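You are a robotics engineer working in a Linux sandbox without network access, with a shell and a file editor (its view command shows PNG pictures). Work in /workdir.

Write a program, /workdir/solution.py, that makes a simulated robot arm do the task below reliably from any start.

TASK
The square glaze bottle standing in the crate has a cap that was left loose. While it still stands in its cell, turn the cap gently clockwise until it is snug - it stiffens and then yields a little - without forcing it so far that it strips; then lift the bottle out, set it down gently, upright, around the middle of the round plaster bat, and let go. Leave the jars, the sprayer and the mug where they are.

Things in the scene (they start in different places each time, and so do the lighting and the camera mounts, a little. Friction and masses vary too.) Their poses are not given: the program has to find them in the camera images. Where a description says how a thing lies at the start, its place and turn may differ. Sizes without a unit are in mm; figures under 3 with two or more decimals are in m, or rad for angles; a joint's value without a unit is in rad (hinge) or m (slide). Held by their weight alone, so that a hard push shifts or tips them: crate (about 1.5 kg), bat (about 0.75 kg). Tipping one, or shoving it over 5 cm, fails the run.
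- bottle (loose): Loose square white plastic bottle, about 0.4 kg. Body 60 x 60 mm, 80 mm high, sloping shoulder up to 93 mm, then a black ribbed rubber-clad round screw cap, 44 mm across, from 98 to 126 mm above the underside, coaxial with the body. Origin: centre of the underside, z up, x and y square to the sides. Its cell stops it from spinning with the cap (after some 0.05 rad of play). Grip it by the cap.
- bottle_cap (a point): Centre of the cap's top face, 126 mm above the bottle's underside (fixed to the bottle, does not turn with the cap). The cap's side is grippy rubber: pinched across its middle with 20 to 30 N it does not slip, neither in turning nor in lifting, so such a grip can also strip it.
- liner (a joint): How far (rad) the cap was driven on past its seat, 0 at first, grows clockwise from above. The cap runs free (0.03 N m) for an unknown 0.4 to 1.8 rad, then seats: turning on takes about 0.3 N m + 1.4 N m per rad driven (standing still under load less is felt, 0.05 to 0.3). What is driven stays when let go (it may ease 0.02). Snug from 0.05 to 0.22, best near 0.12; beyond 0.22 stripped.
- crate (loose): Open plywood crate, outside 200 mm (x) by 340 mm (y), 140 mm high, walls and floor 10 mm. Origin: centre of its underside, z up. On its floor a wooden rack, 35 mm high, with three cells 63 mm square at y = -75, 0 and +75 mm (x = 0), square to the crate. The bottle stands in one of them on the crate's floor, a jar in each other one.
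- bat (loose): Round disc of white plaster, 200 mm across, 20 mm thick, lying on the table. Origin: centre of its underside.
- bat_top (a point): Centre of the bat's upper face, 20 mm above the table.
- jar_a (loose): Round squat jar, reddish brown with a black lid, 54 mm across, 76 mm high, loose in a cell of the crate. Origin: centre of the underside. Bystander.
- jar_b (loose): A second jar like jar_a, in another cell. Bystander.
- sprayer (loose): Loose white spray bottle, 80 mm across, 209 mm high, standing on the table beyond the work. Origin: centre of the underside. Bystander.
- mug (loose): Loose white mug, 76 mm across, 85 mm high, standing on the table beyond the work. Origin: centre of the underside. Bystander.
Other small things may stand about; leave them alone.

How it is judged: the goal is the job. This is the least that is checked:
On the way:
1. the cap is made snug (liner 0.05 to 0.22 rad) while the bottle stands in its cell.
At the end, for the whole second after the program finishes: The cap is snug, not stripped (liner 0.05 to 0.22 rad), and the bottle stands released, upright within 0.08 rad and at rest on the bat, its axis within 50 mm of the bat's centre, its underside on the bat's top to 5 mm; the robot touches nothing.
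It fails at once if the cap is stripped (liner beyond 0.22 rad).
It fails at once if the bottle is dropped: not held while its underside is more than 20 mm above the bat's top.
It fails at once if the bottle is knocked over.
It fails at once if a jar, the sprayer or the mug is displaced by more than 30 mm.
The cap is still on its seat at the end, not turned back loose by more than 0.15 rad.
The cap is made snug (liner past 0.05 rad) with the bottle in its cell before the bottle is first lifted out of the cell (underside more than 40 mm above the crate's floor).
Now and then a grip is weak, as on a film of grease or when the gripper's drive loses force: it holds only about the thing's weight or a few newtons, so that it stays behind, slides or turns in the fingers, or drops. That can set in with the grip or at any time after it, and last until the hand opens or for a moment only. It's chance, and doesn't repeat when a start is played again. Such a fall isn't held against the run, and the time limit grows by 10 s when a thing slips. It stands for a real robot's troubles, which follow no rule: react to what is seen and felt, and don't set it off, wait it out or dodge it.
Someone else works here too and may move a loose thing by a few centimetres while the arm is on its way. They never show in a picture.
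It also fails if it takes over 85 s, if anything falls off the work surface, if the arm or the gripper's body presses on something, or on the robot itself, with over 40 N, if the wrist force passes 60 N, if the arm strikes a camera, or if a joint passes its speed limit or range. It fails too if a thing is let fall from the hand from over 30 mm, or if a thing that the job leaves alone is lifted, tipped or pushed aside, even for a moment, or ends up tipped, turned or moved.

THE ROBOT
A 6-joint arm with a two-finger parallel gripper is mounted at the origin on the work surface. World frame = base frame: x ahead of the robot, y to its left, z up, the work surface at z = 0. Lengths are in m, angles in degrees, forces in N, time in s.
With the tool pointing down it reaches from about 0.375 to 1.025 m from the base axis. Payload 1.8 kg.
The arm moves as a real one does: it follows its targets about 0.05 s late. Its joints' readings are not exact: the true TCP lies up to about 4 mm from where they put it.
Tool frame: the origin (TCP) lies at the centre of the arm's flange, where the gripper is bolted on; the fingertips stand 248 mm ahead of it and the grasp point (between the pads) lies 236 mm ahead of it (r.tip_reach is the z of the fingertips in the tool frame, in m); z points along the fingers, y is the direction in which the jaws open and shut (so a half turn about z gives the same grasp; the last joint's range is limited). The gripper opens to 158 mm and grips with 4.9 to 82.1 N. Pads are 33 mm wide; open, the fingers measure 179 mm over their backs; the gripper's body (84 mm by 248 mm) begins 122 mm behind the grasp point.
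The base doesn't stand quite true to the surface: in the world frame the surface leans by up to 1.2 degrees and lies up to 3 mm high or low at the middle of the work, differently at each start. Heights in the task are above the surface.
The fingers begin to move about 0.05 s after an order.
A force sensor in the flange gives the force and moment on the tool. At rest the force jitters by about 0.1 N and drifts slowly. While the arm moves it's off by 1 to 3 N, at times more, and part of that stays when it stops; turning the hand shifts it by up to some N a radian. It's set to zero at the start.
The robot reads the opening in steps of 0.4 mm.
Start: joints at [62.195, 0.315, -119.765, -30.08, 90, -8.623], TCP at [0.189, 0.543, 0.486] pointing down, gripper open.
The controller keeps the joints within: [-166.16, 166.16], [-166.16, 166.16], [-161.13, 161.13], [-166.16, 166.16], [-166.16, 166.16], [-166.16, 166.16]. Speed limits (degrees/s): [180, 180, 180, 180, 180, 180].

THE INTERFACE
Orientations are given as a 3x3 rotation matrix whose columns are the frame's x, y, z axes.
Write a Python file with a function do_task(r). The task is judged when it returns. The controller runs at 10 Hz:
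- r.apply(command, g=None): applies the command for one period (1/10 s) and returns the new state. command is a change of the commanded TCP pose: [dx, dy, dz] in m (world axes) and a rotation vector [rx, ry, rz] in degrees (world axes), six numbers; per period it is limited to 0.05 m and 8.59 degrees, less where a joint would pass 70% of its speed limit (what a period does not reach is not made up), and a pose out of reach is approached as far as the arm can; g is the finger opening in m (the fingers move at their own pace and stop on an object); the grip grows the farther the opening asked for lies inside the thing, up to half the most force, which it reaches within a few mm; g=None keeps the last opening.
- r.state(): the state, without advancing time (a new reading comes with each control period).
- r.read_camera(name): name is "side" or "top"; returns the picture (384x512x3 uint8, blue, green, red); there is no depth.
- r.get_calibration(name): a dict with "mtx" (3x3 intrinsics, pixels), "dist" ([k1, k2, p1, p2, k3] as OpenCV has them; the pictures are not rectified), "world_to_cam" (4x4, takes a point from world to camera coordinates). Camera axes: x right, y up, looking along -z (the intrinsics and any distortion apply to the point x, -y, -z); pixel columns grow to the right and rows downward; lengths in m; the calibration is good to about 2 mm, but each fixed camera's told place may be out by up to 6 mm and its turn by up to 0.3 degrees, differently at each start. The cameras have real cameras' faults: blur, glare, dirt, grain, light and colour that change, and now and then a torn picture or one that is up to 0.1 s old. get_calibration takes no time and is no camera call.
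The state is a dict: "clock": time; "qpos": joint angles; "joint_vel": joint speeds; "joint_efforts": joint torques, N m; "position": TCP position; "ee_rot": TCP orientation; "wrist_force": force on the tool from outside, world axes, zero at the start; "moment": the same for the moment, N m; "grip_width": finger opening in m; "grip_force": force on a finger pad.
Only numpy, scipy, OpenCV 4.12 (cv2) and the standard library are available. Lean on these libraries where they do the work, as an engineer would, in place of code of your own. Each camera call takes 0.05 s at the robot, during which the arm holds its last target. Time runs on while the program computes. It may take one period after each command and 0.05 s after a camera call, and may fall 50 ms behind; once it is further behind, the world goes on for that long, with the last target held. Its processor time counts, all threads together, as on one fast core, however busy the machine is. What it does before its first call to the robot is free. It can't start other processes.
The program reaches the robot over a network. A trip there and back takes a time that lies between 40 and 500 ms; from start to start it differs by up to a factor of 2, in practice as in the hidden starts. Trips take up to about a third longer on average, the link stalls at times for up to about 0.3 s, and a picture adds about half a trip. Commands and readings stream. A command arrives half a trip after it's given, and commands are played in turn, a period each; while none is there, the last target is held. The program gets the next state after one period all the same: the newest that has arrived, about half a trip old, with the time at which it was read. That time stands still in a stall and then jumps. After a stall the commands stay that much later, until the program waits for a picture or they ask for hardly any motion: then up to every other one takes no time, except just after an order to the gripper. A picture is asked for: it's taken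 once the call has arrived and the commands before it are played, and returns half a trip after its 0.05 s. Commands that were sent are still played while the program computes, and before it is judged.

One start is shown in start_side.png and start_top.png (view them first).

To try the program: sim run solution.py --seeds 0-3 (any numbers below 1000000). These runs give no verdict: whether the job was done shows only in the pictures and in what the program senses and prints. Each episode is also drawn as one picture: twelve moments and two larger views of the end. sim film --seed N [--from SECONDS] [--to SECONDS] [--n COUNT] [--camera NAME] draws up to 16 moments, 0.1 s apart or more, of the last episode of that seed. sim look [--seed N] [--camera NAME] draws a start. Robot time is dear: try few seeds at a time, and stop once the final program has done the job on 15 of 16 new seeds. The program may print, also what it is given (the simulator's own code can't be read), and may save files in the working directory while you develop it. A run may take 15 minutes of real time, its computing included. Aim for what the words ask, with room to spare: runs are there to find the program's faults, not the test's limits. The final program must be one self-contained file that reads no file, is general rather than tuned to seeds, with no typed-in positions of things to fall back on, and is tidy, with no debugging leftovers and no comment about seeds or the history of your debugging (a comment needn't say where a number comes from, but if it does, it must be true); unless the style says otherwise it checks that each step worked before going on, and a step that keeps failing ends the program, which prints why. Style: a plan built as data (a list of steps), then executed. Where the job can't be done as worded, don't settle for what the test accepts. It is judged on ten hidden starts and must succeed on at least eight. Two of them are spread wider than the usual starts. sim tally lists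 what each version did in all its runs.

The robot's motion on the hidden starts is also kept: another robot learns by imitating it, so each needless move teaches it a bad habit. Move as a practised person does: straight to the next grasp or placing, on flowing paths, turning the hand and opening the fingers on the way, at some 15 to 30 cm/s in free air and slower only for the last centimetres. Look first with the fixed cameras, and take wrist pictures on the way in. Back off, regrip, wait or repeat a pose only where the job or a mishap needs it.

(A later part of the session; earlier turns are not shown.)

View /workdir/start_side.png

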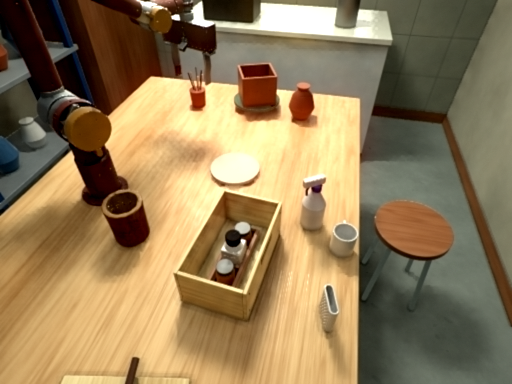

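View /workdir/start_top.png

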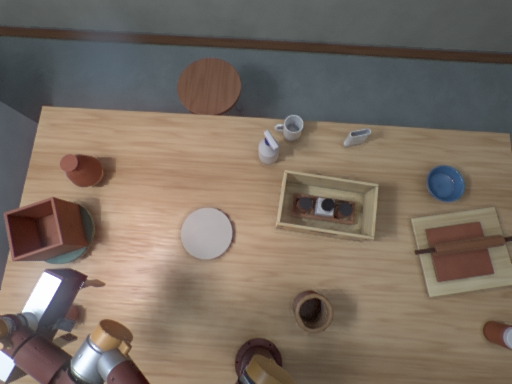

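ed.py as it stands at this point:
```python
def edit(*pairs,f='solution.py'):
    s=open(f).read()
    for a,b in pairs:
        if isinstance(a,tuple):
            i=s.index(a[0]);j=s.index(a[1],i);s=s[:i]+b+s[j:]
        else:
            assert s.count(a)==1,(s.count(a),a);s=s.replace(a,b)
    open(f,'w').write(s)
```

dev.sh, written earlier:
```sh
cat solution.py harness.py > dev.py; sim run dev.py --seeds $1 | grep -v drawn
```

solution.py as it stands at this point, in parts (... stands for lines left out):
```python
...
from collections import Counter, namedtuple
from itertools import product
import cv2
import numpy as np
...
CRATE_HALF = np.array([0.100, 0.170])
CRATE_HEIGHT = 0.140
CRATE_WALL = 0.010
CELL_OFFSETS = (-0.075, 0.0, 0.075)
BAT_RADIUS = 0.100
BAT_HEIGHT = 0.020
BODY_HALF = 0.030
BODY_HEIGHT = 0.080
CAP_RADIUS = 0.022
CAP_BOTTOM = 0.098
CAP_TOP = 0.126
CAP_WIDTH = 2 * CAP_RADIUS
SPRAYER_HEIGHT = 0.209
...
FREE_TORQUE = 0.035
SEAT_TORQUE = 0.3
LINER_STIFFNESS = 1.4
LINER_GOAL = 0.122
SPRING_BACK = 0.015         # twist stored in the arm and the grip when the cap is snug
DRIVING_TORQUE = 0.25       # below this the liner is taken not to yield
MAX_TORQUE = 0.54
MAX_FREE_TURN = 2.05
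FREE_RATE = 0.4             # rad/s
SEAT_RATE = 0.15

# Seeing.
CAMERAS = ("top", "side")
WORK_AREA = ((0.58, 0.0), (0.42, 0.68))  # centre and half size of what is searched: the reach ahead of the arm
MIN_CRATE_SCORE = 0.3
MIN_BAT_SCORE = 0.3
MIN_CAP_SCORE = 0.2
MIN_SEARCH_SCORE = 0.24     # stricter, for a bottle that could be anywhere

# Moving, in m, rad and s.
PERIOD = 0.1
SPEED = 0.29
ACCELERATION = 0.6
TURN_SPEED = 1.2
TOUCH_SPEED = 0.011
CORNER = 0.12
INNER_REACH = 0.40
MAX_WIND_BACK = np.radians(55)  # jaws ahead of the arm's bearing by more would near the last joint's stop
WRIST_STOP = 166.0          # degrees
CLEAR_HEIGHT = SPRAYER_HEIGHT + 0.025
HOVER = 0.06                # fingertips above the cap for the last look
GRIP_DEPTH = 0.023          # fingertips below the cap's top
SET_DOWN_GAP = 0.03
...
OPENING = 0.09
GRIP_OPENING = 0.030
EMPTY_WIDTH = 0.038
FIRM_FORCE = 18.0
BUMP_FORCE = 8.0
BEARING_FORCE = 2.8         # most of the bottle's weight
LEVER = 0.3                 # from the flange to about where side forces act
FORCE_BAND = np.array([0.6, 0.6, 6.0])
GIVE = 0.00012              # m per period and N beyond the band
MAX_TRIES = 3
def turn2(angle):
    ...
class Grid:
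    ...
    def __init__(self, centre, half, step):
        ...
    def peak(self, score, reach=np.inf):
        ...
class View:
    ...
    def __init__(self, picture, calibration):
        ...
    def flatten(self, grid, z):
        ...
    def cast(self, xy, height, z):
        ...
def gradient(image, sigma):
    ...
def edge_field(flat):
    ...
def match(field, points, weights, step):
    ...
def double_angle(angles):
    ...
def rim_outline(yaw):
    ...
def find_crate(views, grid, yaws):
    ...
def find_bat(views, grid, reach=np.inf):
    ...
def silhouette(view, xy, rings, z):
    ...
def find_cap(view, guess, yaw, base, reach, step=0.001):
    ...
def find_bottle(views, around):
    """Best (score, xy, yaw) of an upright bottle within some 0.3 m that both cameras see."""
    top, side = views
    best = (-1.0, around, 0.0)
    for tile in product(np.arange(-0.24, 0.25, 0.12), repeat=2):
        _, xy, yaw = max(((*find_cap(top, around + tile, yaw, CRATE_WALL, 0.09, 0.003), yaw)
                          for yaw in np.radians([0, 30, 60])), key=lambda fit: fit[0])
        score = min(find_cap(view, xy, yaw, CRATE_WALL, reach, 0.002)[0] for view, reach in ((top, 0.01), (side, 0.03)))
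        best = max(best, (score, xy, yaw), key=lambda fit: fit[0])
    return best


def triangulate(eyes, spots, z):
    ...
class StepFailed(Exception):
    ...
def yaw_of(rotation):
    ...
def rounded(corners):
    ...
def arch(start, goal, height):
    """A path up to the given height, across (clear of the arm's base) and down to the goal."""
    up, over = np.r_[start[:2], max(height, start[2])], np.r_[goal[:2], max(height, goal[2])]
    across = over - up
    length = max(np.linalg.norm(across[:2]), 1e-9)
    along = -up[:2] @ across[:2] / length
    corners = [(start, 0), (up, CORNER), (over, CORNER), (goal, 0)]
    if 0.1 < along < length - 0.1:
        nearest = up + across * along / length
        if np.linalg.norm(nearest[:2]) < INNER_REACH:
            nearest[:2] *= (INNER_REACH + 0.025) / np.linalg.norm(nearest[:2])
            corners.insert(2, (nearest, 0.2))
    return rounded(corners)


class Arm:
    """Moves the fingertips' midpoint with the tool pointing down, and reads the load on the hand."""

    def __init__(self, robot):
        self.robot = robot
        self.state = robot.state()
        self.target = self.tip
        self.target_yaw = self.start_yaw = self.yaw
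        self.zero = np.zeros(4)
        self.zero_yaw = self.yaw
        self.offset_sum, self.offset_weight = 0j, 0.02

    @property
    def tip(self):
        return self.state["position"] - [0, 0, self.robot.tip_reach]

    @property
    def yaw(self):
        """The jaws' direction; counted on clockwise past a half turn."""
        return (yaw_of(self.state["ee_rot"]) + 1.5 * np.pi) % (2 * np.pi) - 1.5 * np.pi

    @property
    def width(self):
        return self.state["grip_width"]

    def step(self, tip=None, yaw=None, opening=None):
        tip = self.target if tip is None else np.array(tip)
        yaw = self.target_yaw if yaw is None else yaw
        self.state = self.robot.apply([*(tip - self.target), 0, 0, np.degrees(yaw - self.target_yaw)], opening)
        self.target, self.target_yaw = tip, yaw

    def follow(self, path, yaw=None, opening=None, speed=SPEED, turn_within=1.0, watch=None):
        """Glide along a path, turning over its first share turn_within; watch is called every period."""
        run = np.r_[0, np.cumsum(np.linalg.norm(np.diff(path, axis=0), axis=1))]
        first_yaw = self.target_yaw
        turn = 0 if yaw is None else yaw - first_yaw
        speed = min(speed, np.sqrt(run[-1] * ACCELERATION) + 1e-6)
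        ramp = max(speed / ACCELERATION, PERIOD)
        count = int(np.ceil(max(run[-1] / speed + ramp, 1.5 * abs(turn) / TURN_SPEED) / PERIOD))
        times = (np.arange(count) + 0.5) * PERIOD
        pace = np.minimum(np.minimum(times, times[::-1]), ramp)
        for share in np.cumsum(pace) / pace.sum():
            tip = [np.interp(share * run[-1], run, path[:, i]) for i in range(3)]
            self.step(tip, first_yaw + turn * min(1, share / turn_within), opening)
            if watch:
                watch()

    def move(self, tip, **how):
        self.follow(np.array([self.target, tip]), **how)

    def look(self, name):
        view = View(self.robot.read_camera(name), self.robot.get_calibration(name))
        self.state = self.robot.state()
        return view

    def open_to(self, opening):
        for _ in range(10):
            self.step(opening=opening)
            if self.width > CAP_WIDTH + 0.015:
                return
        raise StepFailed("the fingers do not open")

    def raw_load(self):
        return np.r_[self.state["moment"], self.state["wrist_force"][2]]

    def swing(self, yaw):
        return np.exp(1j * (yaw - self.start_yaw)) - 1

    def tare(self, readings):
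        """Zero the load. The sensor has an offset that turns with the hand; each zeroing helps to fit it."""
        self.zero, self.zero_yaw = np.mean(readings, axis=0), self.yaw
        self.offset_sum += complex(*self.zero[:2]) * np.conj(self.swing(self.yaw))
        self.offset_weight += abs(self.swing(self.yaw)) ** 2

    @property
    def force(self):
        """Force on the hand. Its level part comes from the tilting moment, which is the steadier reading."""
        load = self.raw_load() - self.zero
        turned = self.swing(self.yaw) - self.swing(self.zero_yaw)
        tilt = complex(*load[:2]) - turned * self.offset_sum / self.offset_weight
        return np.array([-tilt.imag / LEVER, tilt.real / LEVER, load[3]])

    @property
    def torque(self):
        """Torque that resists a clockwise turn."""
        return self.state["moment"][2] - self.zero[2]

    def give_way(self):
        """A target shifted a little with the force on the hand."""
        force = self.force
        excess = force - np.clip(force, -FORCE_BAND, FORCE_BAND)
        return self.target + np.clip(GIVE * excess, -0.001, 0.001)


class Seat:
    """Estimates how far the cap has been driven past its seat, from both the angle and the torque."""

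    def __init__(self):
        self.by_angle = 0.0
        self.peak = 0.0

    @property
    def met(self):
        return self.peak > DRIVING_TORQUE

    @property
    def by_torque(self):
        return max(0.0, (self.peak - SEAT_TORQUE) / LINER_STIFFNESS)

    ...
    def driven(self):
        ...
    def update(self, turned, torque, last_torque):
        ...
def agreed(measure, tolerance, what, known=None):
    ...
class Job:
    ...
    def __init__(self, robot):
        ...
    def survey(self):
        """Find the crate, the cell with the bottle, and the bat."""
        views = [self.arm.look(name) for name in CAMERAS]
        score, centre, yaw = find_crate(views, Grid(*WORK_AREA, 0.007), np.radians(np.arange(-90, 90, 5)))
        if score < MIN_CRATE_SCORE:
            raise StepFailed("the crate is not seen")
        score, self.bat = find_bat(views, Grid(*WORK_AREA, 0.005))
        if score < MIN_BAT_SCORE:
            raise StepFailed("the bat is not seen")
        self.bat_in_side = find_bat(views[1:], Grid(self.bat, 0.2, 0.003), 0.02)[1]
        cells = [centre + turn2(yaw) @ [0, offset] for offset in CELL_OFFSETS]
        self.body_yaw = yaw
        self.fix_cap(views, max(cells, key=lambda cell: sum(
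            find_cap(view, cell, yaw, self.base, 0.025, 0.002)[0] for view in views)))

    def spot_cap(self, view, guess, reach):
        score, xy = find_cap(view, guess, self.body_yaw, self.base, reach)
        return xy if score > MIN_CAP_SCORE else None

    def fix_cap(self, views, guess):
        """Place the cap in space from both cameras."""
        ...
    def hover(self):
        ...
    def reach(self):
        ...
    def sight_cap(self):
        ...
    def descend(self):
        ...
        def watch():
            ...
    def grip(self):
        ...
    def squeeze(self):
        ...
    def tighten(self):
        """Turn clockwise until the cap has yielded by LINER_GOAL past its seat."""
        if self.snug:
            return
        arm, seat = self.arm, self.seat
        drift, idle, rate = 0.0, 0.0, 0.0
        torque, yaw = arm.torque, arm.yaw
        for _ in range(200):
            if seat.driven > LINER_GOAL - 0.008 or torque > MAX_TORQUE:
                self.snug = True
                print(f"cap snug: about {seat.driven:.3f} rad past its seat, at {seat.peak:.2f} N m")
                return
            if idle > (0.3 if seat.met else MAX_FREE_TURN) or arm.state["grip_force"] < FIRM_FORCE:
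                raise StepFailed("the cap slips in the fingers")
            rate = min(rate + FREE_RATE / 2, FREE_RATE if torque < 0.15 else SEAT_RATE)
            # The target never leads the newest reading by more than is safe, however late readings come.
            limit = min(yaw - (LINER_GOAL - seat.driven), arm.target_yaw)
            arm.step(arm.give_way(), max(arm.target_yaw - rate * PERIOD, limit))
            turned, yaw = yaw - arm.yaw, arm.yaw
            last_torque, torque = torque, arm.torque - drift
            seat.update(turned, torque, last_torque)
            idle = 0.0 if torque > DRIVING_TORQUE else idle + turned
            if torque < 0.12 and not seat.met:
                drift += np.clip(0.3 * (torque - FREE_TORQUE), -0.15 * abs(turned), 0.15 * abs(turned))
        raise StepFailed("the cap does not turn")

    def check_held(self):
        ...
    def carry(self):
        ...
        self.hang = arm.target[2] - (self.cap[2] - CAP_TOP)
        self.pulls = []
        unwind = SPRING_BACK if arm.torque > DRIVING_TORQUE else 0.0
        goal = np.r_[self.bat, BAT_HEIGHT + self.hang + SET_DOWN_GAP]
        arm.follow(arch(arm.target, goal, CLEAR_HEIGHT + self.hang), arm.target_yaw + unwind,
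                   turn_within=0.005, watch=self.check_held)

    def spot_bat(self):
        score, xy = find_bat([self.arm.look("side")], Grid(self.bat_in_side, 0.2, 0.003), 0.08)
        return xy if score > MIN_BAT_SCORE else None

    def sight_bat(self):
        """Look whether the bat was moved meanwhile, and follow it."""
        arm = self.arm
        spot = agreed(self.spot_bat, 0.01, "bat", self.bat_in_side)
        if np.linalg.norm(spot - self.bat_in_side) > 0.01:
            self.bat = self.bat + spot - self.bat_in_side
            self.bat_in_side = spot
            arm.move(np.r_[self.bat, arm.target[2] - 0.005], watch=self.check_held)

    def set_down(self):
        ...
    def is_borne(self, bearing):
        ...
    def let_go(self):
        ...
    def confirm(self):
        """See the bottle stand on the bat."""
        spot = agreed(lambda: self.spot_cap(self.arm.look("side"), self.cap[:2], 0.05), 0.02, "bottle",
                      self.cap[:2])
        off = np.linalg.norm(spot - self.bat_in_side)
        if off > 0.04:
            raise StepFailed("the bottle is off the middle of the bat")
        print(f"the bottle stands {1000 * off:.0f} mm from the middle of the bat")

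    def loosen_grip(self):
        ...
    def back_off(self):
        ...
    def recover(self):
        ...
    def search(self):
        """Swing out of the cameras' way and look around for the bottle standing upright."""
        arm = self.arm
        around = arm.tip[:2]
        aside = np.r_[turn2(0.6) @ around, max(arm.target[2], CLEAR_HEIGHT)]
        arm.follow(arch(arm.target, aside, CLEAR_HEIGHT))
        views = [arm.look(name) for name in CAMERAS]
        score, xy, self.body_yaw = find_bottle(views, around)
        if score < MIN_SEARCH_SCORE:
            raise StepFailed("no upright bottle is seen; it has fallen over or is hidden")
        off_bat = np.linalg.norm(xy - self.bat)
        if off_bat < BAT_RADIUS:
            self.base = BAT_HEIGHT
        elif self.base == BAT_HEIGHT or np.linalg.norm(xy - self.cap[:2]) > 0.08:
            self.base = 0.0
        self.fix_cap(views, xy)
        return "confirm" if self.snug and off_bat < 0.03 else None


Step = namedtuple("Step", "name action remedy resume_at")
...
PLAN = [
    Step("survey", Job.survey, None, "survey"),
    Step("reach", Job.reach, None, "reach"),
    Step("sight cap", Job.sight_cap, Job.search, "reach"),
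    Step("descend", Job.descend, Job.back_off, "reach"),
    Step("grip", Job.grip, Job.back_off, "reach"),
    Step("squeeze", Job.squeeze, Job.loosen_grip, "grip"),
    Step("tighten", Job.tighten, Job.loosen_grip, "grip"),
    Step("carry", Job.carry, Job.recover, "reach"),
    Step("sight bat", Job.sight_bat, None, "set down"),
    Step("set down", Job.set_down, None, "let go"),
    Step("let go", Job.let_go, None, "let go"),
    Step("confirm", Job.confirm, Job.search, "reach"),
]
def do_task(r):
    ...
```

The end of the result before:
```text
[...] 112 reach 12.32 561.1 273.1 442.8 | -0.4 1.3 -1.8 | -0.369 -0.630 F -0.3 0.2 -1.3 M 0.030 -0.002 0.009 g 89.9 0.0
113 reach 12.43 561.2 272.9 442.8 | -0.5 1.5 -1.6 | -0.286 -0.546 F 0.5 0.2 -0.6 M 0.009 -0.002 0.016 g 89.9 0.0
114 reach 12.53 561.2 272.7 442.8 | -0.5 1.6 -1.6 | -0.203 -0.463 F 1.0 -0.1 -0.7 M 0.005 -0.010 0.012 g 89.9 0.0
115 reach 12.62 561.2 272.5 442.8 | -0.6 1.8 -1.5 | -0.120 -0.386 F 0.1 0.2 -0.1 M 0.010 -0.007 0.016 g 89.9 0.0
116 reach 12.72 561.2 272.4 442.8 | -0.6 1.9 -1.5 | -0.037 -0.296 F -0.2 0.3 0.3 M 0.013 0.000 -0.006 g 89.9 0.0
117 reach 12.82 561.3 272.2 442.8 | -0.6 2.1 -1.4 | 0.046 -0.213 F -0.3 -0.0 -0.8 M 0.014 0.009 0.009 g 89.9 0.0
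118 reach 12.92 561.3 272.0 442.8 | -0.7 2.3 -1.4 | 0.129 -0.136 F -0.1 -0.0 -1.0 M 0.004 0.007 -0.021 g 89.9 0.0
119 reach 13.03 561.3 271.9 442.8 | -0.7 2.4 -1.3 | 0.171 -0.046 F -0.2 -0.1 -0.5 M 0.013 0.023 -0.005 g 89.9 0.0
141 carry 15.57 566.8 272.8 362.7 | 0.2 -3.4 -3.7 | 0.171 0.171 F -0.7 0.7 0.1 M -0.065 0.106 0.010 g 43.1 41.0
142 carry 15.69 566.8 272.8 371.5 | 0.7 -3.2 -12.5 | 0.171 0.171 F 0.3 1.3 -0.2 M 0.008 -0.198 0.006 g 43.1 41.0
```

```bash
cd /workdir; python3 - <<'E'
from ed import edit
edit(
("""        drift, idle, rate = 0.0, 0.0, 0.0
""","""        drift, rate = 0.0, 0.0
        slack = MAX_FREE_TURN  # how far the hand may still turn without load before that means a slip
"""),
("idle > (0.3 if seat.met else MAX_FREE_TURN) or","slack < 0 or"),
("""            limit = min(yaw - (LINER_GOAL - seat.driven), arm.target_yaw)
""","""            lead = max(LINER_GOAL - seat.driven, 0.04 if torque < 0.15 else 0.0)
            limit = min(yaw - lead, arm.target_yaw)
"""),
("            idle = 0.0 if torque > DRIVING_TORQUE else idle + turned\n            if torque < 0.12 and not seat.met:\n","            slack = 0.05 if torque > DRIVING_TORQUE else slack - turned\n            if torque < 0.12:  # running free, so any change is the sensor's drift\n"),
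(("    @property\n    def met","    @property\n    def by_torque"),""),
("""        score, self.bat = find_bat(views, Grid(*WORK_AREA, 0.005))
        if score < MIN_BAT_SCORE:
            raise StepFailed("the bat is not seen")
        self.bat_in_side = find_bat(views[1:], Grid(self.bat, 0.2, 0.003), 0.02)[1]
""","""        self.fix_bat(views)
"""),
("    def spot_cap(",'''    def fix_bat(self, views):
        """Place the bat from both cameras."""
        score, self.bat = find_bat(views, Grid(*WORK_AREA, 0.005))
        if score < MIN_BAT_SCORE:
            raise StepFailed("the bat is not seen")
        self.bat_in_side = find_bat(views[1:], Grid(self.bat, 0.2, 0.003), 0.02)[1]

    def spot_bat(self, view):
        score, xy = find_bat([view], Grid(self.bat_in_side, 0.2, 0.003), 0.07)
        return xy if score > MIN_BAT_SCORE else None

    def spot_cap('''),
(("    def spot_bat(self):","    def sight_bat"),""),
("agreed(self.spot_bat, 0.01,",'agreed(lambda: self.spot_bat(arm.look("side")), 0.01,'),
(("        spot = agreed(lambda: self.spot_cap(self.arm.look(\"side\"), self.cap[:2]","        if off > 0.04"),'''
        def offset():
            view = self.arm.look("side")
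            cap, bat = self.spot_cap(view, self.cap[:2], 0.05), self.spot_bat(view)
            return None if cap is None else cap - (self.bat_in_side if bat is None else bat)

        off = np.linalg.norm(agreed(offset, 0.02, "bottle", np.zeros(2)))
'''),
("        off_bat = np","        self.fix_bat(views)\n        off_bat = np"),
("MIN_BAT_SCORE = 0.3","MIN_BAT_SCORE = 0.35"),
)
E
cat > sc.py <<'E'
import pickle,glob,sys
from solution import *
for f in sorted(glob.glob(sys.argv[1])):
    L,IM,cal=pickle.load(open(f,'rb'));o=[]
    for n,i,im in IM[4:]:
        if n!='side':continue
        v=View(im,cal[n]);t=L[i-1]['tag']
        if t=='reach':o.append('cap %.2f'%find_cap(v,L[i]['cap'][:2],0,.01,.07)[0])
        elif t=='carry':s,x=find_bat([v],Grid(L[-1]['bat'],.2,.003),.07);o.append('bat %.2f %s'%(s,((x-L[-1]['bat'])*1000).round()))
        else:o.append('end %.2f'%find_cap(v,L[-1]['cap'][:2],0,.02,.05)[0])
    print(f,o)
E
python3 sc.py 'old/r_*'; rm logs/*; bash dev.sh 20-23; python3 sc.py 'logs/r_*'; (cat solution.py harness.py inject.py; echo "MODE='seat'") > inj_seat.py; sim run inj_seat.py --seeds 25; sed -n '/^class Job/,$p' solution.py
```

```text
old/r_411_183.pkl ['cap 0.37', 'bat 0.78 [ 0. -3.]', 'bat 0.79 [ 0. -3.]', 'end 0.45']
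old/r_418_177.pkl ['cap 0.34', 'bat 0.73 [0. 3.]', 'end 0.40']
old/r_446_40.pkl ['cap 0.39', 'bat 0.76 [0. 3.]', 'end 0.45']
old/r_455_354.pkl ['cap 0.47', 'bat 0.51 [0. 3.]', 'end 0.37']
old/r_484_27.pkl ['cap 0.32', 'bat 0.74 [0. 3.]', 'end 0.40']
old/r_518_66.pkl ['cap 0.40', 'cap 0.41', 'bat 0.86 [0. 0.]', 'end 0.33']
old/r_524_275.pkl ['cap 0.47', 'bat 0.82 [0. 3.]', 'end 0.43']
old/r_549_250.pkl ['cap 0.50', 'bat 0.78 [-3.  3.]', 'end 0.37']
old/r_557_71.pkl ['cap 0.32', 'bat 0.74 [0. 0.]', 'end 0.44']
old/r_571_172.pkl ['cap 0.38', 'bat 0.80 [0. 0.]', 'end 0.44']
old/r_598_171.pkl ['cap 0.48', 'bat 0.82 [-12.   3.]', 'bat 0.81 [-12.   3.]', 'end 0.33']
old/r_614_293.pkl ['cap 0.45', 'bat 0.82 [0. 0.]', 'bat 0.83 [0. 0.]', 'end 0.46']
seed 20: ran (21.9 s, 0.13 s of it while the program computed)
  peaks (forces smoothed over 0.04 s; joint_speed as a share of its limit): {'wrist_N': 9.96, 'joint_speed': 0.29}; upsets: ['bat was moved 26 mm at 2.0 s']
  printed:
    cap snug: about 0.118 rad past its seat, at 0.47 N m
    the bottle stands 12 mm from the middle of the bat
    /workdir/logs/r_564_257.pkl capmove [0. 0. 0.] batmove [-21.  15.] gripshift [0. 0. 0.]
    seat [0.118 0.119] turnshift [-1.4  8.3  0. ] n 55 maxM 1.29 nimg 8 setdown 26
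seed 21: ran (18.22 s, 0.12 s of it while the program computed)
  peaks (forces smoothed over 0.04 s; joint_speed as a share of its limit): {'wrist_N': 8.69, 'joint_speed': 0.28}
  printed:
    cap snug: about 0.119 rad past its seat, at 0.44 N m
    the bottle stands 5 mm from the middle of the bat
    /workdir/logs/r_539_103.pkl capmove [0. 0. 0.] batmove [0. 0.] gripshift [1.5 0.4 0. ]
    seat [0.136 0.103] turnshift [ 1.8 -2.2  0. ] n 52 maxM 0.74 nimg 7 setdown 17
seed 22: ran (19.45 s, 0.12 s of it while the program computed)
  peaks (forces smoothed over 0.04 s; joint_speed as a share of its limit): {'wrist_N': 8.3, 'joint_speed': 0.29}
  printed:
    cap snug: about 0.115 rad past its seat, at 0.46 N m
    the bottle stands 9 mm from the middle of the bat
    /workdir/logs/r_574_161.pkl capmove [0. 0. 0.] batmove [0. 0.] gripshift [3.2 0.9 0. ]
    seat [0.12  0.111] turnshift [3.3 1.9 2.7] n 46 maxM 1.09 nimg 7 setdown 23
seed 23: ran (17.16 s, 0.11 s of it while the program computed)
  peaks (forces smoothed over 0.04 s; joint_speed as a share of its limit): {'wrist_N': 13.17, 'joint_speed': 0.28}; upsets: ['bat was moved 27 mm at 11.1 s']
  printed:
    cap snug: about 0.122 rad past its seat, at 0.48 N m
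    the bottle stands 3 mm from the middle of the bat
    /workdir/logs/r_639_270.pkl capmove [0. 0. 0.] batmove [21. 15.] gripshift [7.4 0.6 0. ]
    seat [0.118 0.127] turnshift [-3.4  0.9  1.1] n 27 maxM 1.83 nimg 8 setdown 16
4 run
logs/r_539_103.pkl ['cap 0.40', 'bat 0.73 [-3. -3.]', 'end 0.45']
logs/r_564_257.pkl ['cap 0.60', 'bat 0.80 [ 6. -6.]', 'bat 0.80 [ 6. -6.]', 'end 0.44']
logs/r_574_161.pkl ['cap 0.51', 'bat 0.37 [0. 3.]', 'end 0.41']
logs/r_639_270.pkl ['cap 0.50', 'bat 0.82 [-3. -3.]', 'bat 0.81 [-3. -3.]', 'end 0.49']
seed 25: ran (19.64 s, 0.12 s of it while the program computed)
  peaks (forces smoothed over 0.04 s; joint_speed as a share of its limit): {'wrist_N': 10.13, 'joint_speed': 0.3}
  printed:
    tighten: the cap slips in the fingers
    cap snug: about 0.127 rad past its seat, at 0.47 N m
    the bottle stands 9 mm from the middle of the bat
    /workdir/logs/r_502_71.pkl capmove [0. 0. 0.] batmove [0. 0.] gripshift [6.5 0.7 0. ]
    seat [0.13  0.124] turnshift [ 3.4 -0.9  0. ] n 51 maxM 0.91 nimg 7 setdown 16
seed 25 drawn, picture: /workdir/pics/film_56_25.png
1 run
class Job:
    """What is known about the scene, and the steps that the plan is made of."""

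    def __init__(self, robot):
        self.arm = Arm(robot)
        self.seat = Seat()
        self.snug = False
        self.bat = None         # xy of the bat's centre
        self.bat_in_side = None  # xy at which the side camera alone puts the bat
        self.cap = None         # xyz of the cap's top
        self.cap_in_side = None  # xy at which the side camera alone puts the cap
        self.body_yaw = None
        self.base = CRATE_WALL  # height of what the bottle stands on
        self.side_eye = None
        self.hang = None        # from the bottle's underside up to the fingertips
        self.pulls = []         # vertical force readings with the bottle hanging

    def survey(self):
        """Find the crate, the cell with the bottle, and the bat."""
        views = [self.arm.look(name) for name in CAMERAS]
        score, centre, yaw = find_crate(views, Grid(*WORK_AREA, 0.007), np.radians(np.arange(-90, 90, 5)))
        if score < MIN_CRATE_SCORE:
            raise StepFailed("the crate is not seen")
        self.fix_bat(views)
        cells = [centre + turn2(yaw) @ [0, offset] for offset in CELL_OFFSETS]
        self.body_yaw = yaw
        self.fix_cap(views, max(cells, key=lambda cell: sum(
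            find_cap(view, cell, yaw, self.base, 0.025, 0.002)[0] for view in views)))

    def fix_bat(self, views):
        """Place the bat from both cameras."""
        score, self.bat = find_bat(views, Grid(*WORK_AREA, 0.005))
        if score < MIN_BAT_SCORE:
            raise StepFailed("the bat is not seen")
        self.bat_in_side = find_bat(views[1:], Grid(self.bat, 0.2, 0.003), 0.02)[1]

    def spot_bat(self, view):
        score, xy = find_bat([view], Grid(self.bat_in_side, 0.2, 0.003), 0.07)
        return xy if score > MIN_BAT_SCORE else None

    def spot_cap(self, view, guess, reach):
        score, xy = find_cap(view, guess, self.body_yaw, self.base, reach)
        return xy if score > MIN_CAP_SCORE else None

    def fix_cap(self, views, guess):
        """Place the cap in space from both cameras."""
        spots = [agreed(lambda: self.spot_cap(self.arm.look(name), guess, 0.035), 0.004, "cap",
                        self.spot_cap(view, guess, 0.035)) for name, view in zip(CAMERAS, views)]
        if np.linalg.norm(spots[0] - spots[1]) > 0.03:
            raise StepFailed("the cameras disagree about the cap")
        self.cap = triangulate([view.eye for view in views], spots, self.base + CAP_TOP)
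        self.cap_in_side, self.side_eye = spots[1], views[1].eye

    def hover(self):
        return self.cap + [0, 0, HOVER]

    def reach(self):
        """Go above the cap with the jaws across the side camera's line of sight."""
        arm = self.arm
        sight = self.cap[:2] - self.side_eye[:2]
        bearing = np.arctan2(self.cap[1], self.cap[0])
        yaw = min(np.arctan2(sight[1], sight[0]) - np.pi / 2, bearing + MAX_WIND_BACK)
        near = np.linalg.norm(arm.target[:2] - self.cap[:2]) < 0.06
        arm.follow(arch(arm.target, self.hover(), self.hover()[2] if near else CLEAR_HEIGHT), yaw, OPENING)

    def sight_cap(self):
        """Look again from close by, in case the crate was moved meanwhile."""
        arm = self.arm
        spot = agreed(lambda: self.spot_cap(arm.look("side"), self.cap_in_side, 0.07), 0.004, "cap",
                      self.cap_in_side)
        if np.linalg.norm(spot - self.cap_in_side) > 0.003:
            self.cap[:2] += spot - self.cap_in_side
            self.cap_in_side = spot
        missed = np.linalg.norm(arm.tip - arm.target)
        arm.target = arm.tip
        if missed > 0.02:
            raise StepFailed("the hand has not arrived above the cap")

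    def descend(self):
        """Lower the open fingers around the cap."""
        arm = self.arm
        free = arm.state["wrist_force"][2]

        def watch():
            if arm.state["wrist_force"][2] - free > BUMP_FORCE:
                arm.step(arm.tip + [0, 0, 0.005])
                raise StepFailed("the fingers met something on the way down")

        corner = np.r_[self.cap[:2], self.cap[2] + 0.6 * HOVER]
        path = rounded([(arm.target, 0), (corner, 0.02), (self.cap - [0, 0, GRIP_DEPTH], 0)])
        arm.follow(path, speed=0.13, watch=watch)

    def grip(self):
        """Close on the cap, centring the hand on it as soon as one finger touches."""
        arm = self.arm
        jaw = np.array([np.cos(arm.target_yaw), np.sin(arm.target_yaw), 0])
        opening, shift, touched = CAP_WIDTH + 0.030, 0.0, False
        unloaded, last_width = [arm.raw_load()], arm.width
        for _ in range(20):
            closed = arm.state["grip_force"] > FIRM_FORCE or arm.width < CAP_WIDTH - 0.0005
            if closed and shift == 0:
                break
            if not touched and arm.state["grip_force"] > 0.1:
                touched = True
                arm.tare(unloaded[-4:])
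                push = arm.force @ jaw
                if abs(push) > 0.2:
                    gap = min(arm.width + 0.002, last_width) - CAP_WIDTH
                    shift = np.sign(push) * max(0.0, gap / 2)
            elif not touched:
                unloaded.append(arm.raw_load())
            part = np.clip(shift, -0.004, 0.004)
            shift -= part
            last_width = arm.width
            if abs(part) < 0.002:
                opening = max(opening - 0.004, GRIP_OPENING)
            arm.step((arm.give_way() if touched else arm.target) + part * jaw, opening=opening)
        if not touched:
            arm.tare(unloaded[-4:])
        arm.step(opening=GRIP_OPENING)
        if abs(arm.width - CAP_WIDTH) > 0.003:
            raise StepFailed("the cap is not between the fingers")

    def squeeze(self):
        """Make sure that the grip is firm."""
        for _ in range(5):
            if self.arm.state["grip_force"] > FIRM_FORCE:
                return
            self.arm.step()
        raise StepFailed("the grip is weak")

    def tighten(self):
        """Turn clockwise until the cap has yielded by LINER_GOAL past its seat."""
        if self.snug:
            return
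        arm, seat = self.arm, self.seat
        drift, rate = 0.0, 0.0
        slack = MAX_FREE_TURN  # how far the hand may still turn without load before that means a slip
        torque, yaw = arm.torque, arm.yaw
        for _ in range(200):
            if seat.driven > LINER_GOAL - 0.008 or torque > MAX_TORQUE:
                self.snug = True
                print(f"cap snug: about {seat.driven:.3f} rad past its seat, at {seat.peak:.2f} N m")
                return
            if slack < 0 or arm.state["grip_force"] < FIRM_FORCE:
                raise StepFailed("the cap slips in the fingers")
            rate = min(rate + FREE_RATE / 2, FREE_RATE if torque < 0.15 else SEAT_RATE)
            # The target never leads the newest reading by more than is safe, however late readings come.
            lead = max(LINER_GOAL - seat.driven, 0.04 if torque < 0.15 else 0.0)
            limit = min(yaw - lead, arm.target_yaw)
            arm.step(arm.give_way(), max(arm.target_yaw - rate * PERIOD, limit))
            turned, yaw = yaw - arm.yaw, arm.yaw
            last_torque, torque = torque, arm.torque - drift
            seat.update(turned, torque, last_torque)
            slack = 0.05 if torque > DRIVING_TORQUE else slack - turned
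            if torque < 0.12:  # running free, so any change is the sensor's drift
                drift += np.clip(0.3 * (torque - FREE_TORQUE), -0.15 * abs(turned), 0.15 * abs(turned))
        raise StepFailed("the cap does not turn")

    def check_held(self):
        if self.arm.width < EMPTY_WIDTH:
            raise StepFailed("the bottle slipped out of the fingers")
        self.pulls.append(self.arm.force[2])

    def carry(self):
        """Lift the bottle, letting the twist out of the grip, and bring it to just above the bat."""
        arm = self.arm
        self.hang = arm.target[2] - (self.cap[2] - CAP_TOP)
        self.pulls = []
        unwind = SPRING_BACK if arm.torque > DRIVING_TORQUE else 0.0
        goal = np.r_[self.bat, BAT_HEIGHT + self.hang + SET_DOWN_GAP]
        arm.follow(arch(arm.target, goal, CLEAR_HEIGHT + self.hang), arm.target_yaw + unwind,
                   turn_within=0.005, watch=self.check_held)

    def sight_bat(self):
        """Look whether the bat was moved meanwhile, and follow it."""
        arm = self.arm
        spot = agreed(lambda: self.spot_bat(arm.look("side")), 0.01, "bat", self.bat_in_side)
        if np.linalg.norm(spot - self.bat_in_side) > 0.01:
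            self.bat = self.bat + spot - self.bat_in_side
            self.bat_in_side = spot
            arm.move(np.r_[self.bat, arm.target[2] - 0.005], watch=self.check_held)

    def set_down(self):
        """Lower the bottle until the bat bears it."""
        arm = self.arm
        level = BAT_HEIGHT + self.hang
        bearing = np.median(self.pulls) + BEARING_FORCE
        while arm.target[2] > level - 0.025:
            speed = np.clip(4 * (arm.target[2] - level - 0.010), TOUCH_SPEED, 0.05)
            arm.step(arm.target - [0, 0, speed * PERIOD])
            self.check_held()
            if arm.force[2] > bearing and self.is_borne(bearing):
                return
        raise StepFailed("the bat is not felt under the bottle")

    def is_borne(self, bearing):
        """Stop, taking back the overrun, and tell a lasting contact from a jolt by the next reading."""
        arm = self.arm
        stop, felt_at = arm.target + [0, 0, 0.0015], arm.state["clock"]
        for _ in range(8):
            arm.step(stop)
            if arm.state["clock"] > felt_at + PERIOD / 2:
                return arm.force[2] > bearing
        return False

    def let_go(self):
        """Open and rise clear of the bottle."""
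        arm = self.arm
        self.base = BAT_HEIGHT
        self.cap = np.r_[arm.tip[:2], BAT_HEIGHT + CAP_TOP]
        arm.open_to(OPENING)
        arm.move(self.cap + [0, 0, 0.08], speed=0.2)

    def confirm(self):
        """See the bottle stand on the bat."""

        def offset():
            view = self.arm.look("side")
            cap, bat = self.spot_cap(view, self.cap[:2], 0.05), self.spot_bat(view)
            return None if cap is None else cap - (self.bat_in_side if bat is None else bat)

        off = np.linalg.norm(agreed(offset, 0.02, "bottle", np.zeros(2)))
        if off > 0.04:
            raise StepFailed("the bottle is off the middle of the bat")
        print(f"the bottle stands {1000 * off:.0f} mm from the middle of the bat")

    def loosen_grip(self):
        """Open for a fresh grip, winding the hand back if the last joint has no room for a full turn."""
        arm = self.arm
        arm.open_to(CAP_WIDTH + 0.03)
        if arm.state["qpos"][5] > WRIST_STOP - np.degrees(MAX_FREE_TURN + 0.3):
            arm.move(arm.target, yaw=arm.target_yaw + MAX_FREE_TURN)

    def back_off(self):
        """Open and rise straight up, clear of the cap."""
        arm = self.arm
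        arm.open_to(OPENING)
        if arm.target[2] < self.hover()[2]:
            arm.move(np.r_[arm.target[:2], self.hover()[2]])

    def recover(self):
        """After a slip: a bottle that was still over its place has stayed there, any other is looked for."""
        stayed = np.linalg.norm(self.arm.tip[:2] - self.cap[:2]) < 0.025
        self.back_off()
        return None if stayed else self.search()

    def search(self):
        """Swing out of the cameras' way and look around for the bottle standing upright."""
        arm = self.arm
        around = arm.tip[:2]
        aside = np.r_[turn2(0.6) @ around, max(arm.target[2], CLEAR_HEIGHT)]
        arm.follow(arch(arm.target, aside, CLEAR_HEIGHT))
        views = [arm.look(name) for name in CAMERAS]
        score, xy, self.body_yaw = find_bottle(views, around)
        if score < MIN_SEARCH_SCORE:
            raise StepFailed("no upright bottle is seen; it has fallen over or is hidden")
        self.fix_bat(views)
        off_bat = np.linalg.norm(xy - self.bat)
        if off_bat < BAT_RADIUS:
            self.base = BAT_HEIGHT
        elif self.base == BAT_HEIGHT or np.linalg.norm(xy - self.cap[:2]) > 0.08:
            self.base = 0.0
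        self.fix_cap(views, xy)
        return "confirm" if self.snug and off_bat < 0.03 else None


Step = namedtuple("Step", "name action remedy resume_at")

# When a step fails, its remedy (if any) is run. The plan goes on at resume_at, or where the remedy says.
PLAN = [
    Step("survey", Job.survey, None, "survey"),
    Step("reach", Job.reach, None, "reach"),
    Step("sight cap", Job.sight_cap, Job.search, "reach"),
    Step("descend", Job.descend, Job.back_off, "reach"),
    Step("grip", Job.grip, Job.back_off, "reach"),
    Step("squeeze", Job.squeeze, Job.loosen_grip, "grip"),
    Step("tighten", Job.tighten, Job.loosen_grip, "grip"),
    Step("carry", Job.carry, Job.recover, "reach"),
    Step("sight bat", Job.sight_bat, None, "set down"),
    Step("set down", Job.set_down, None, "let go"),
    Step("let go", Job.let_go, None, "let go"),
    Step("confirm", Job.confirm, Job.search, "reach"),
]


def do_task(r):
    job = Job(r)
    names = [step.name for step in PLAN]
    failures = Counter()
    index = 0
    while index < len(PLAN):
        step = PLAN[index]
        try:
            step.action(job)
            index += 1
        except StepFailed as failure:
            failures[step.name] += 1
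            print(f"{step.name}: {failure}")
            if failures[step.name] >= MAX_TRIES:
                print(f"giving up: '{step.name}' failed {MAX_TRIES} times")
                return
            try:
                resume_at = step.remedy(job) if step.remedy else None
            except StepFailed as hopeless:
                print(f"giving up: {hopeless}")
                return
            index = names.index(resume_at or step.resume_at)
```

```bash
cd /workdir; python3 - <<'E'
from ed import edit
edit(
("MIN_CAP_SCORE = 0.2\n","MIN_CAP_SCORE = 0.17\n"),
("MIN_BAT_SCORE = 0.35\n","MIN_BAT_SCORE = 0.35\nMIN_HIDDEN_BAT_SCORE = 0.25  # for a bat that the crate and the hand partly hide\n"),
(("        spot = agreed(lambda: self.spot_bat(","\n    def set_down"),'''
        def displacement():
            side = arm.look("side")
            spot = self.spot_bat(side)
            if spot is not None:
                return spot - self.bat_in_side
            score, spot = find_bat([arm.look("top"), side], Grid(self.bat, 0.2, 0.003), 0.07)
            return spot - self.bat if score > MIN_HIDDEN_BAT_SCORE else None

        shift = agreed(displacement, 0.01, "bat", np.zeros(2))
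        if np.linalg.norm(shift) > 0.01:
            self.bat, self.bat_in_side = self.bat + shift, self.bat_in_side + shift
            arm.move(np.r_[self.bat, arm.target[2] - 0.005], watch=self.check_held)
'''),
("""        while arm.target[2] > level - 0.025:
            speed = np.clip(4 * (arm.target[2] - level - 0.010), TOUCH_SPEED, 0.05)
""","""        speed = 0.0
        while arm.target[2] > level - 0.025:
            speed = np.clip(4 * (arm.target[2] - level - 0.008), TOUCH_SPEED, min(speed + 0.02, 0.05))
"""),
(("        self.bat = None  ","\n    def survey"),'''        self.bat = None          # xy of the bat's centre
        self.bat_in_side = None  # xy at which the side camera alone puts the bat
        self.cap = None          # xyz of the cap's top
        self.cap_in_side = None  # xy at which the side camera alone puts the cap
        self.body_yaw = None
        self.side_eye = None
        self.base = CRATE_WALL   # height of what the bottle stands on
        self.hang = None         # from the bottle's underside up to the fingertips
        self.pulls = []          # vertical force readings with the bottle hanging
'''),
("""    def check_held(self):
""",'''    def check_held(self):
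        """Watch over the carried bottle, noting its pull on the hand."""
'''),
("""        score = min(find_cap(view, xy, yaw, CRATE_WALL, reach, 0.002)[0] for view, reach in ((top, 0.01), (side, 0.03)))
""","""        score = min(find_cap(view, xy, yaw, CRATE_WALL, reach, 0.002)[0]
                    for view, reach in ((top, 0.01), (side, 0.03)))
"""),
)
E
python3 - <<'E'
import pickle,glob
from solution import *
for f in glob.glob('old/e_*'):
    L,IM,cal=pickle.load(open(f,'rb'));b=L[-1]['P'][:2]
    for V in([View(IM[7][2],cal['top'])],[View(IM[7][2],cal['top']),View(IM[6][2],cal['side'])]):
        s,x=find_bat(V,Grid(b+[.02,-.02],.2,.003),.07);print(round(s,2),((x-b)*1000).round())
E
sed -n 1,75p solution.py; sim run solution.py --seeds 100-107
```

```text
0.72 [5. 4.]
0.75 [2. 1.]
0.52 [-4.  7.]
0.64 [ 5. -2.]
"""Snug the glaze bottle's cap while it stands in the crate, then set the bottle on the plaster bat."""
from collections import Counter, namedtuple
from itertools import product

import cv2
import numpy as np

cv2.setNumThreads(1)

# Sizes from the task description, in m.
CRATE_HALF = np.array([0.100, 0.170])
CRATE_HEIGHT = 0.140
CRATE_WALL = 0.010
CELL_OFFSETS = (-0.075, 0.0, 0.075)
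BAT_RADIUS = 0.100
BAT_HEIGHT = 0.020
BODY_HALF = 0.030
BODY_HEIGHT = 0.080
CAP_RADIUS = 0.022
CAP_BOTTOM = 0.098
CAP_TOP = 0.126
CAP_WIDTH = 2 * CAP_RADIUS
SPRAYER_HEIGHT = 0.209

# The cap's thread, in N m and rad.
FREE_TORQUE = 0.035
SEAT_TORQUE = 0.3
LINER_STIFFNESS = 1.4
LINER_GOAL = 0.122
SPRING_BACK = 0.015         # twist stored in the arm and the grip when the cap is snug
DRIVING_TORQUE = 0.25       # below this the liner is taken not to yield
MAX_TORQUE = 0.54
MAX_FREE_TURN = 2.05
FREE_RATE = 0.4             # rad/s
SEAT_RATE = 0.15

# Seeing.
CAMERAS = ("top", "side")
WORK_AREA = ((0.58, 0.0), (0.42, 0.68))  # centre and half size of what is searched: the reach ahead of the arm
MIN_CRATE_SCORE = 0.3
MIN_BAT_SCORE = 0.35
MIN_HIDDEN_BAT_SCORE = 0.25  # for a bat that the crate and the hand partly hide
MIN_CAP_SCORE = 0.17
MIN_SEARCH_SCORE = 0.24     # stricter, for a bottle that could be anywhere

# Moving, in m, rad and s.
PERIOD = 0.1
SPEED = 0.29
ACCELERATION = 0.6
TURN_SPEED = 1.2
TOUCH_SPEED = 0.011
CORNER = 0.12
INNER_REACH = 0.40
MAX_WIND_BACK = np.radians(55)  # jaws ahead of the arm's bearing by more would near the last joint's stop
WRIST_STOP = 166.0          # degrees
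CLEAR_HEIGHT = SPRAYER_HEIGHT + 0.025
HOVER = 0.06                # fingertips above the cap for the last look
GRIP_DEPTH = 0.023          # fingertips below the cap's top
SET_DOWN_GAP = 0.03

# Gripping and feeling, in m and N.
OPENING = 0.09
GRIP_OPENING = 0.030
EMPTY_WIDTH = 0.038
FIRM_FORCE = 18.0
BUMP_FORCE = 8.0
BEARING_FORCE = 2.8         # most of the bottle's weight
LEVER = 0.3                 # from the flange to about where side forces act
FORCE_BAND = np.array([0.6, 0.6, 6.0])
GIVE = 0.00012              # m per period and N beyond the band

MAX_TRIES = 3


# ---------------------------------------------------------------- vision
seed 100: ran (18.4 s, 0.16 s of it while the program computed)
  peaks (forces smoothed over 0.04 s; joint_speed as a share of its limit): {'wrist_N': 11.49, 'joint_speed': 0.34}
  printed:
    cap snug: about 0.119 rad past its seat, at 0.44 N m
    the bottle stands 7 mm from the middle of the bat
seed 101: ran (17.62 s, 0.12 s of it while the program computed)
  peaks (forces smoothed over 0.04 s; joint_speed as a share of its limit): {'wrist_N': 8.79, 'joint_speed': 0.31}
  printed:
    cap snug: about 0.121 rad past its seat, at 0.45 N m
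    the bottle stands 9 mm from the middle of the bat
seed 102: ran (18.62 s, 0.1 s of it while the program computed)
  peaks (forces smoothed over 0.04 s; joint_speed as a share of its limit): {'wrist_N': 14.99, 'joint_speed': 0.32}; upsets: ['bat was moved 26 mm at 12.2 s']
  printed:
    cap snug: about 0.115 rad past its seat, at 0.45 N m
    the bottle stands 7 mm from the middle of the bat
seed 103: ran (25.26 s, 0.1 s of it while the program computed)
  peaks (forces smoothed over 0.04 s; joint_speed as a share of its limit): {'wrist_N': 10.05, 'joint_speed': 0.27}; upsets: ['bat was moved 18 mm at 19.2 s']
  printed:
    cap snug: about 0.115 rad past its seat, at 0.40 N m
    the bottle stands 24 mm from the middle of the bat
seed 104: ran (16.44 s, 0.12 s of it while the program computed)
  peaks (forces smoothed over 0.04 s; joint_speed as a share of its limit): {'wrist_N': 10.44, 'joint_speed': 0.26}
  printed:
    cap snug: about 0.124 rad past its seat, at 0.48 N m
    the bottle stands 4 mm from the middle of the bat
seed 105: ran (17.39 s, 0.15 s of it while the program computed)
  peaks (forces smoothed over 0.04 s; joint_speed as a share of its limit): {'wrist_N': 13.42, 'joint_speed': 0.3}; upsets: ['bat was moved 29 mm at 11.6 s']
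  printed:
    cap snug: about 0.118 rad past its seat, at 0.43 N m
    the bottle stands 4 mm from the middle of the bat
seed 106: ran (18.47 s, 0.12 s of it while the program computed)
  peaks (forces smoothed over 0.04 s; joint_speed as a share of its limit): {'wrist_N': 12.09, 'joint_speed': 0.3}
  printed:
    cap snug: about 0.116 rad past its seat, at 0.45 N m
    the bottle stands 10 mm from the middle of the bat
seed 107: ran (17.9 s, 0.09 s of it while the program computed)
  peaks (forces smoothed over 0.04 s; joint_speed as a share of its limit): {'wrist_N': 8.98, 'joint_speed': 0.33}
  printed:
    cap snug: about 0.114 rad past its seat, at 0.41 N m
    the bottle stands 3 mm from the middle of the bat
seed 100 drawn, picture: /workdir/pics/film_64_100.png
seed 101 drawn, picture: /workdir/pics/film_64_101.png
seed 102 drawn, picture: /workdir/pics/film_64_102.png
seed 103 drawn, picture: /workdir/pics/film_64_103.png
seed 104 drawn, picture: /workdir/pics/film_64_104.png
seed 105 drawn, picture: /workdir/pics/film_64_105.png
seed 106 drawn, picture: /workdir/pics/film_64_106.png
seed 107 drawn, picture: /workdir/pics/film_64_107.png
8 run
```

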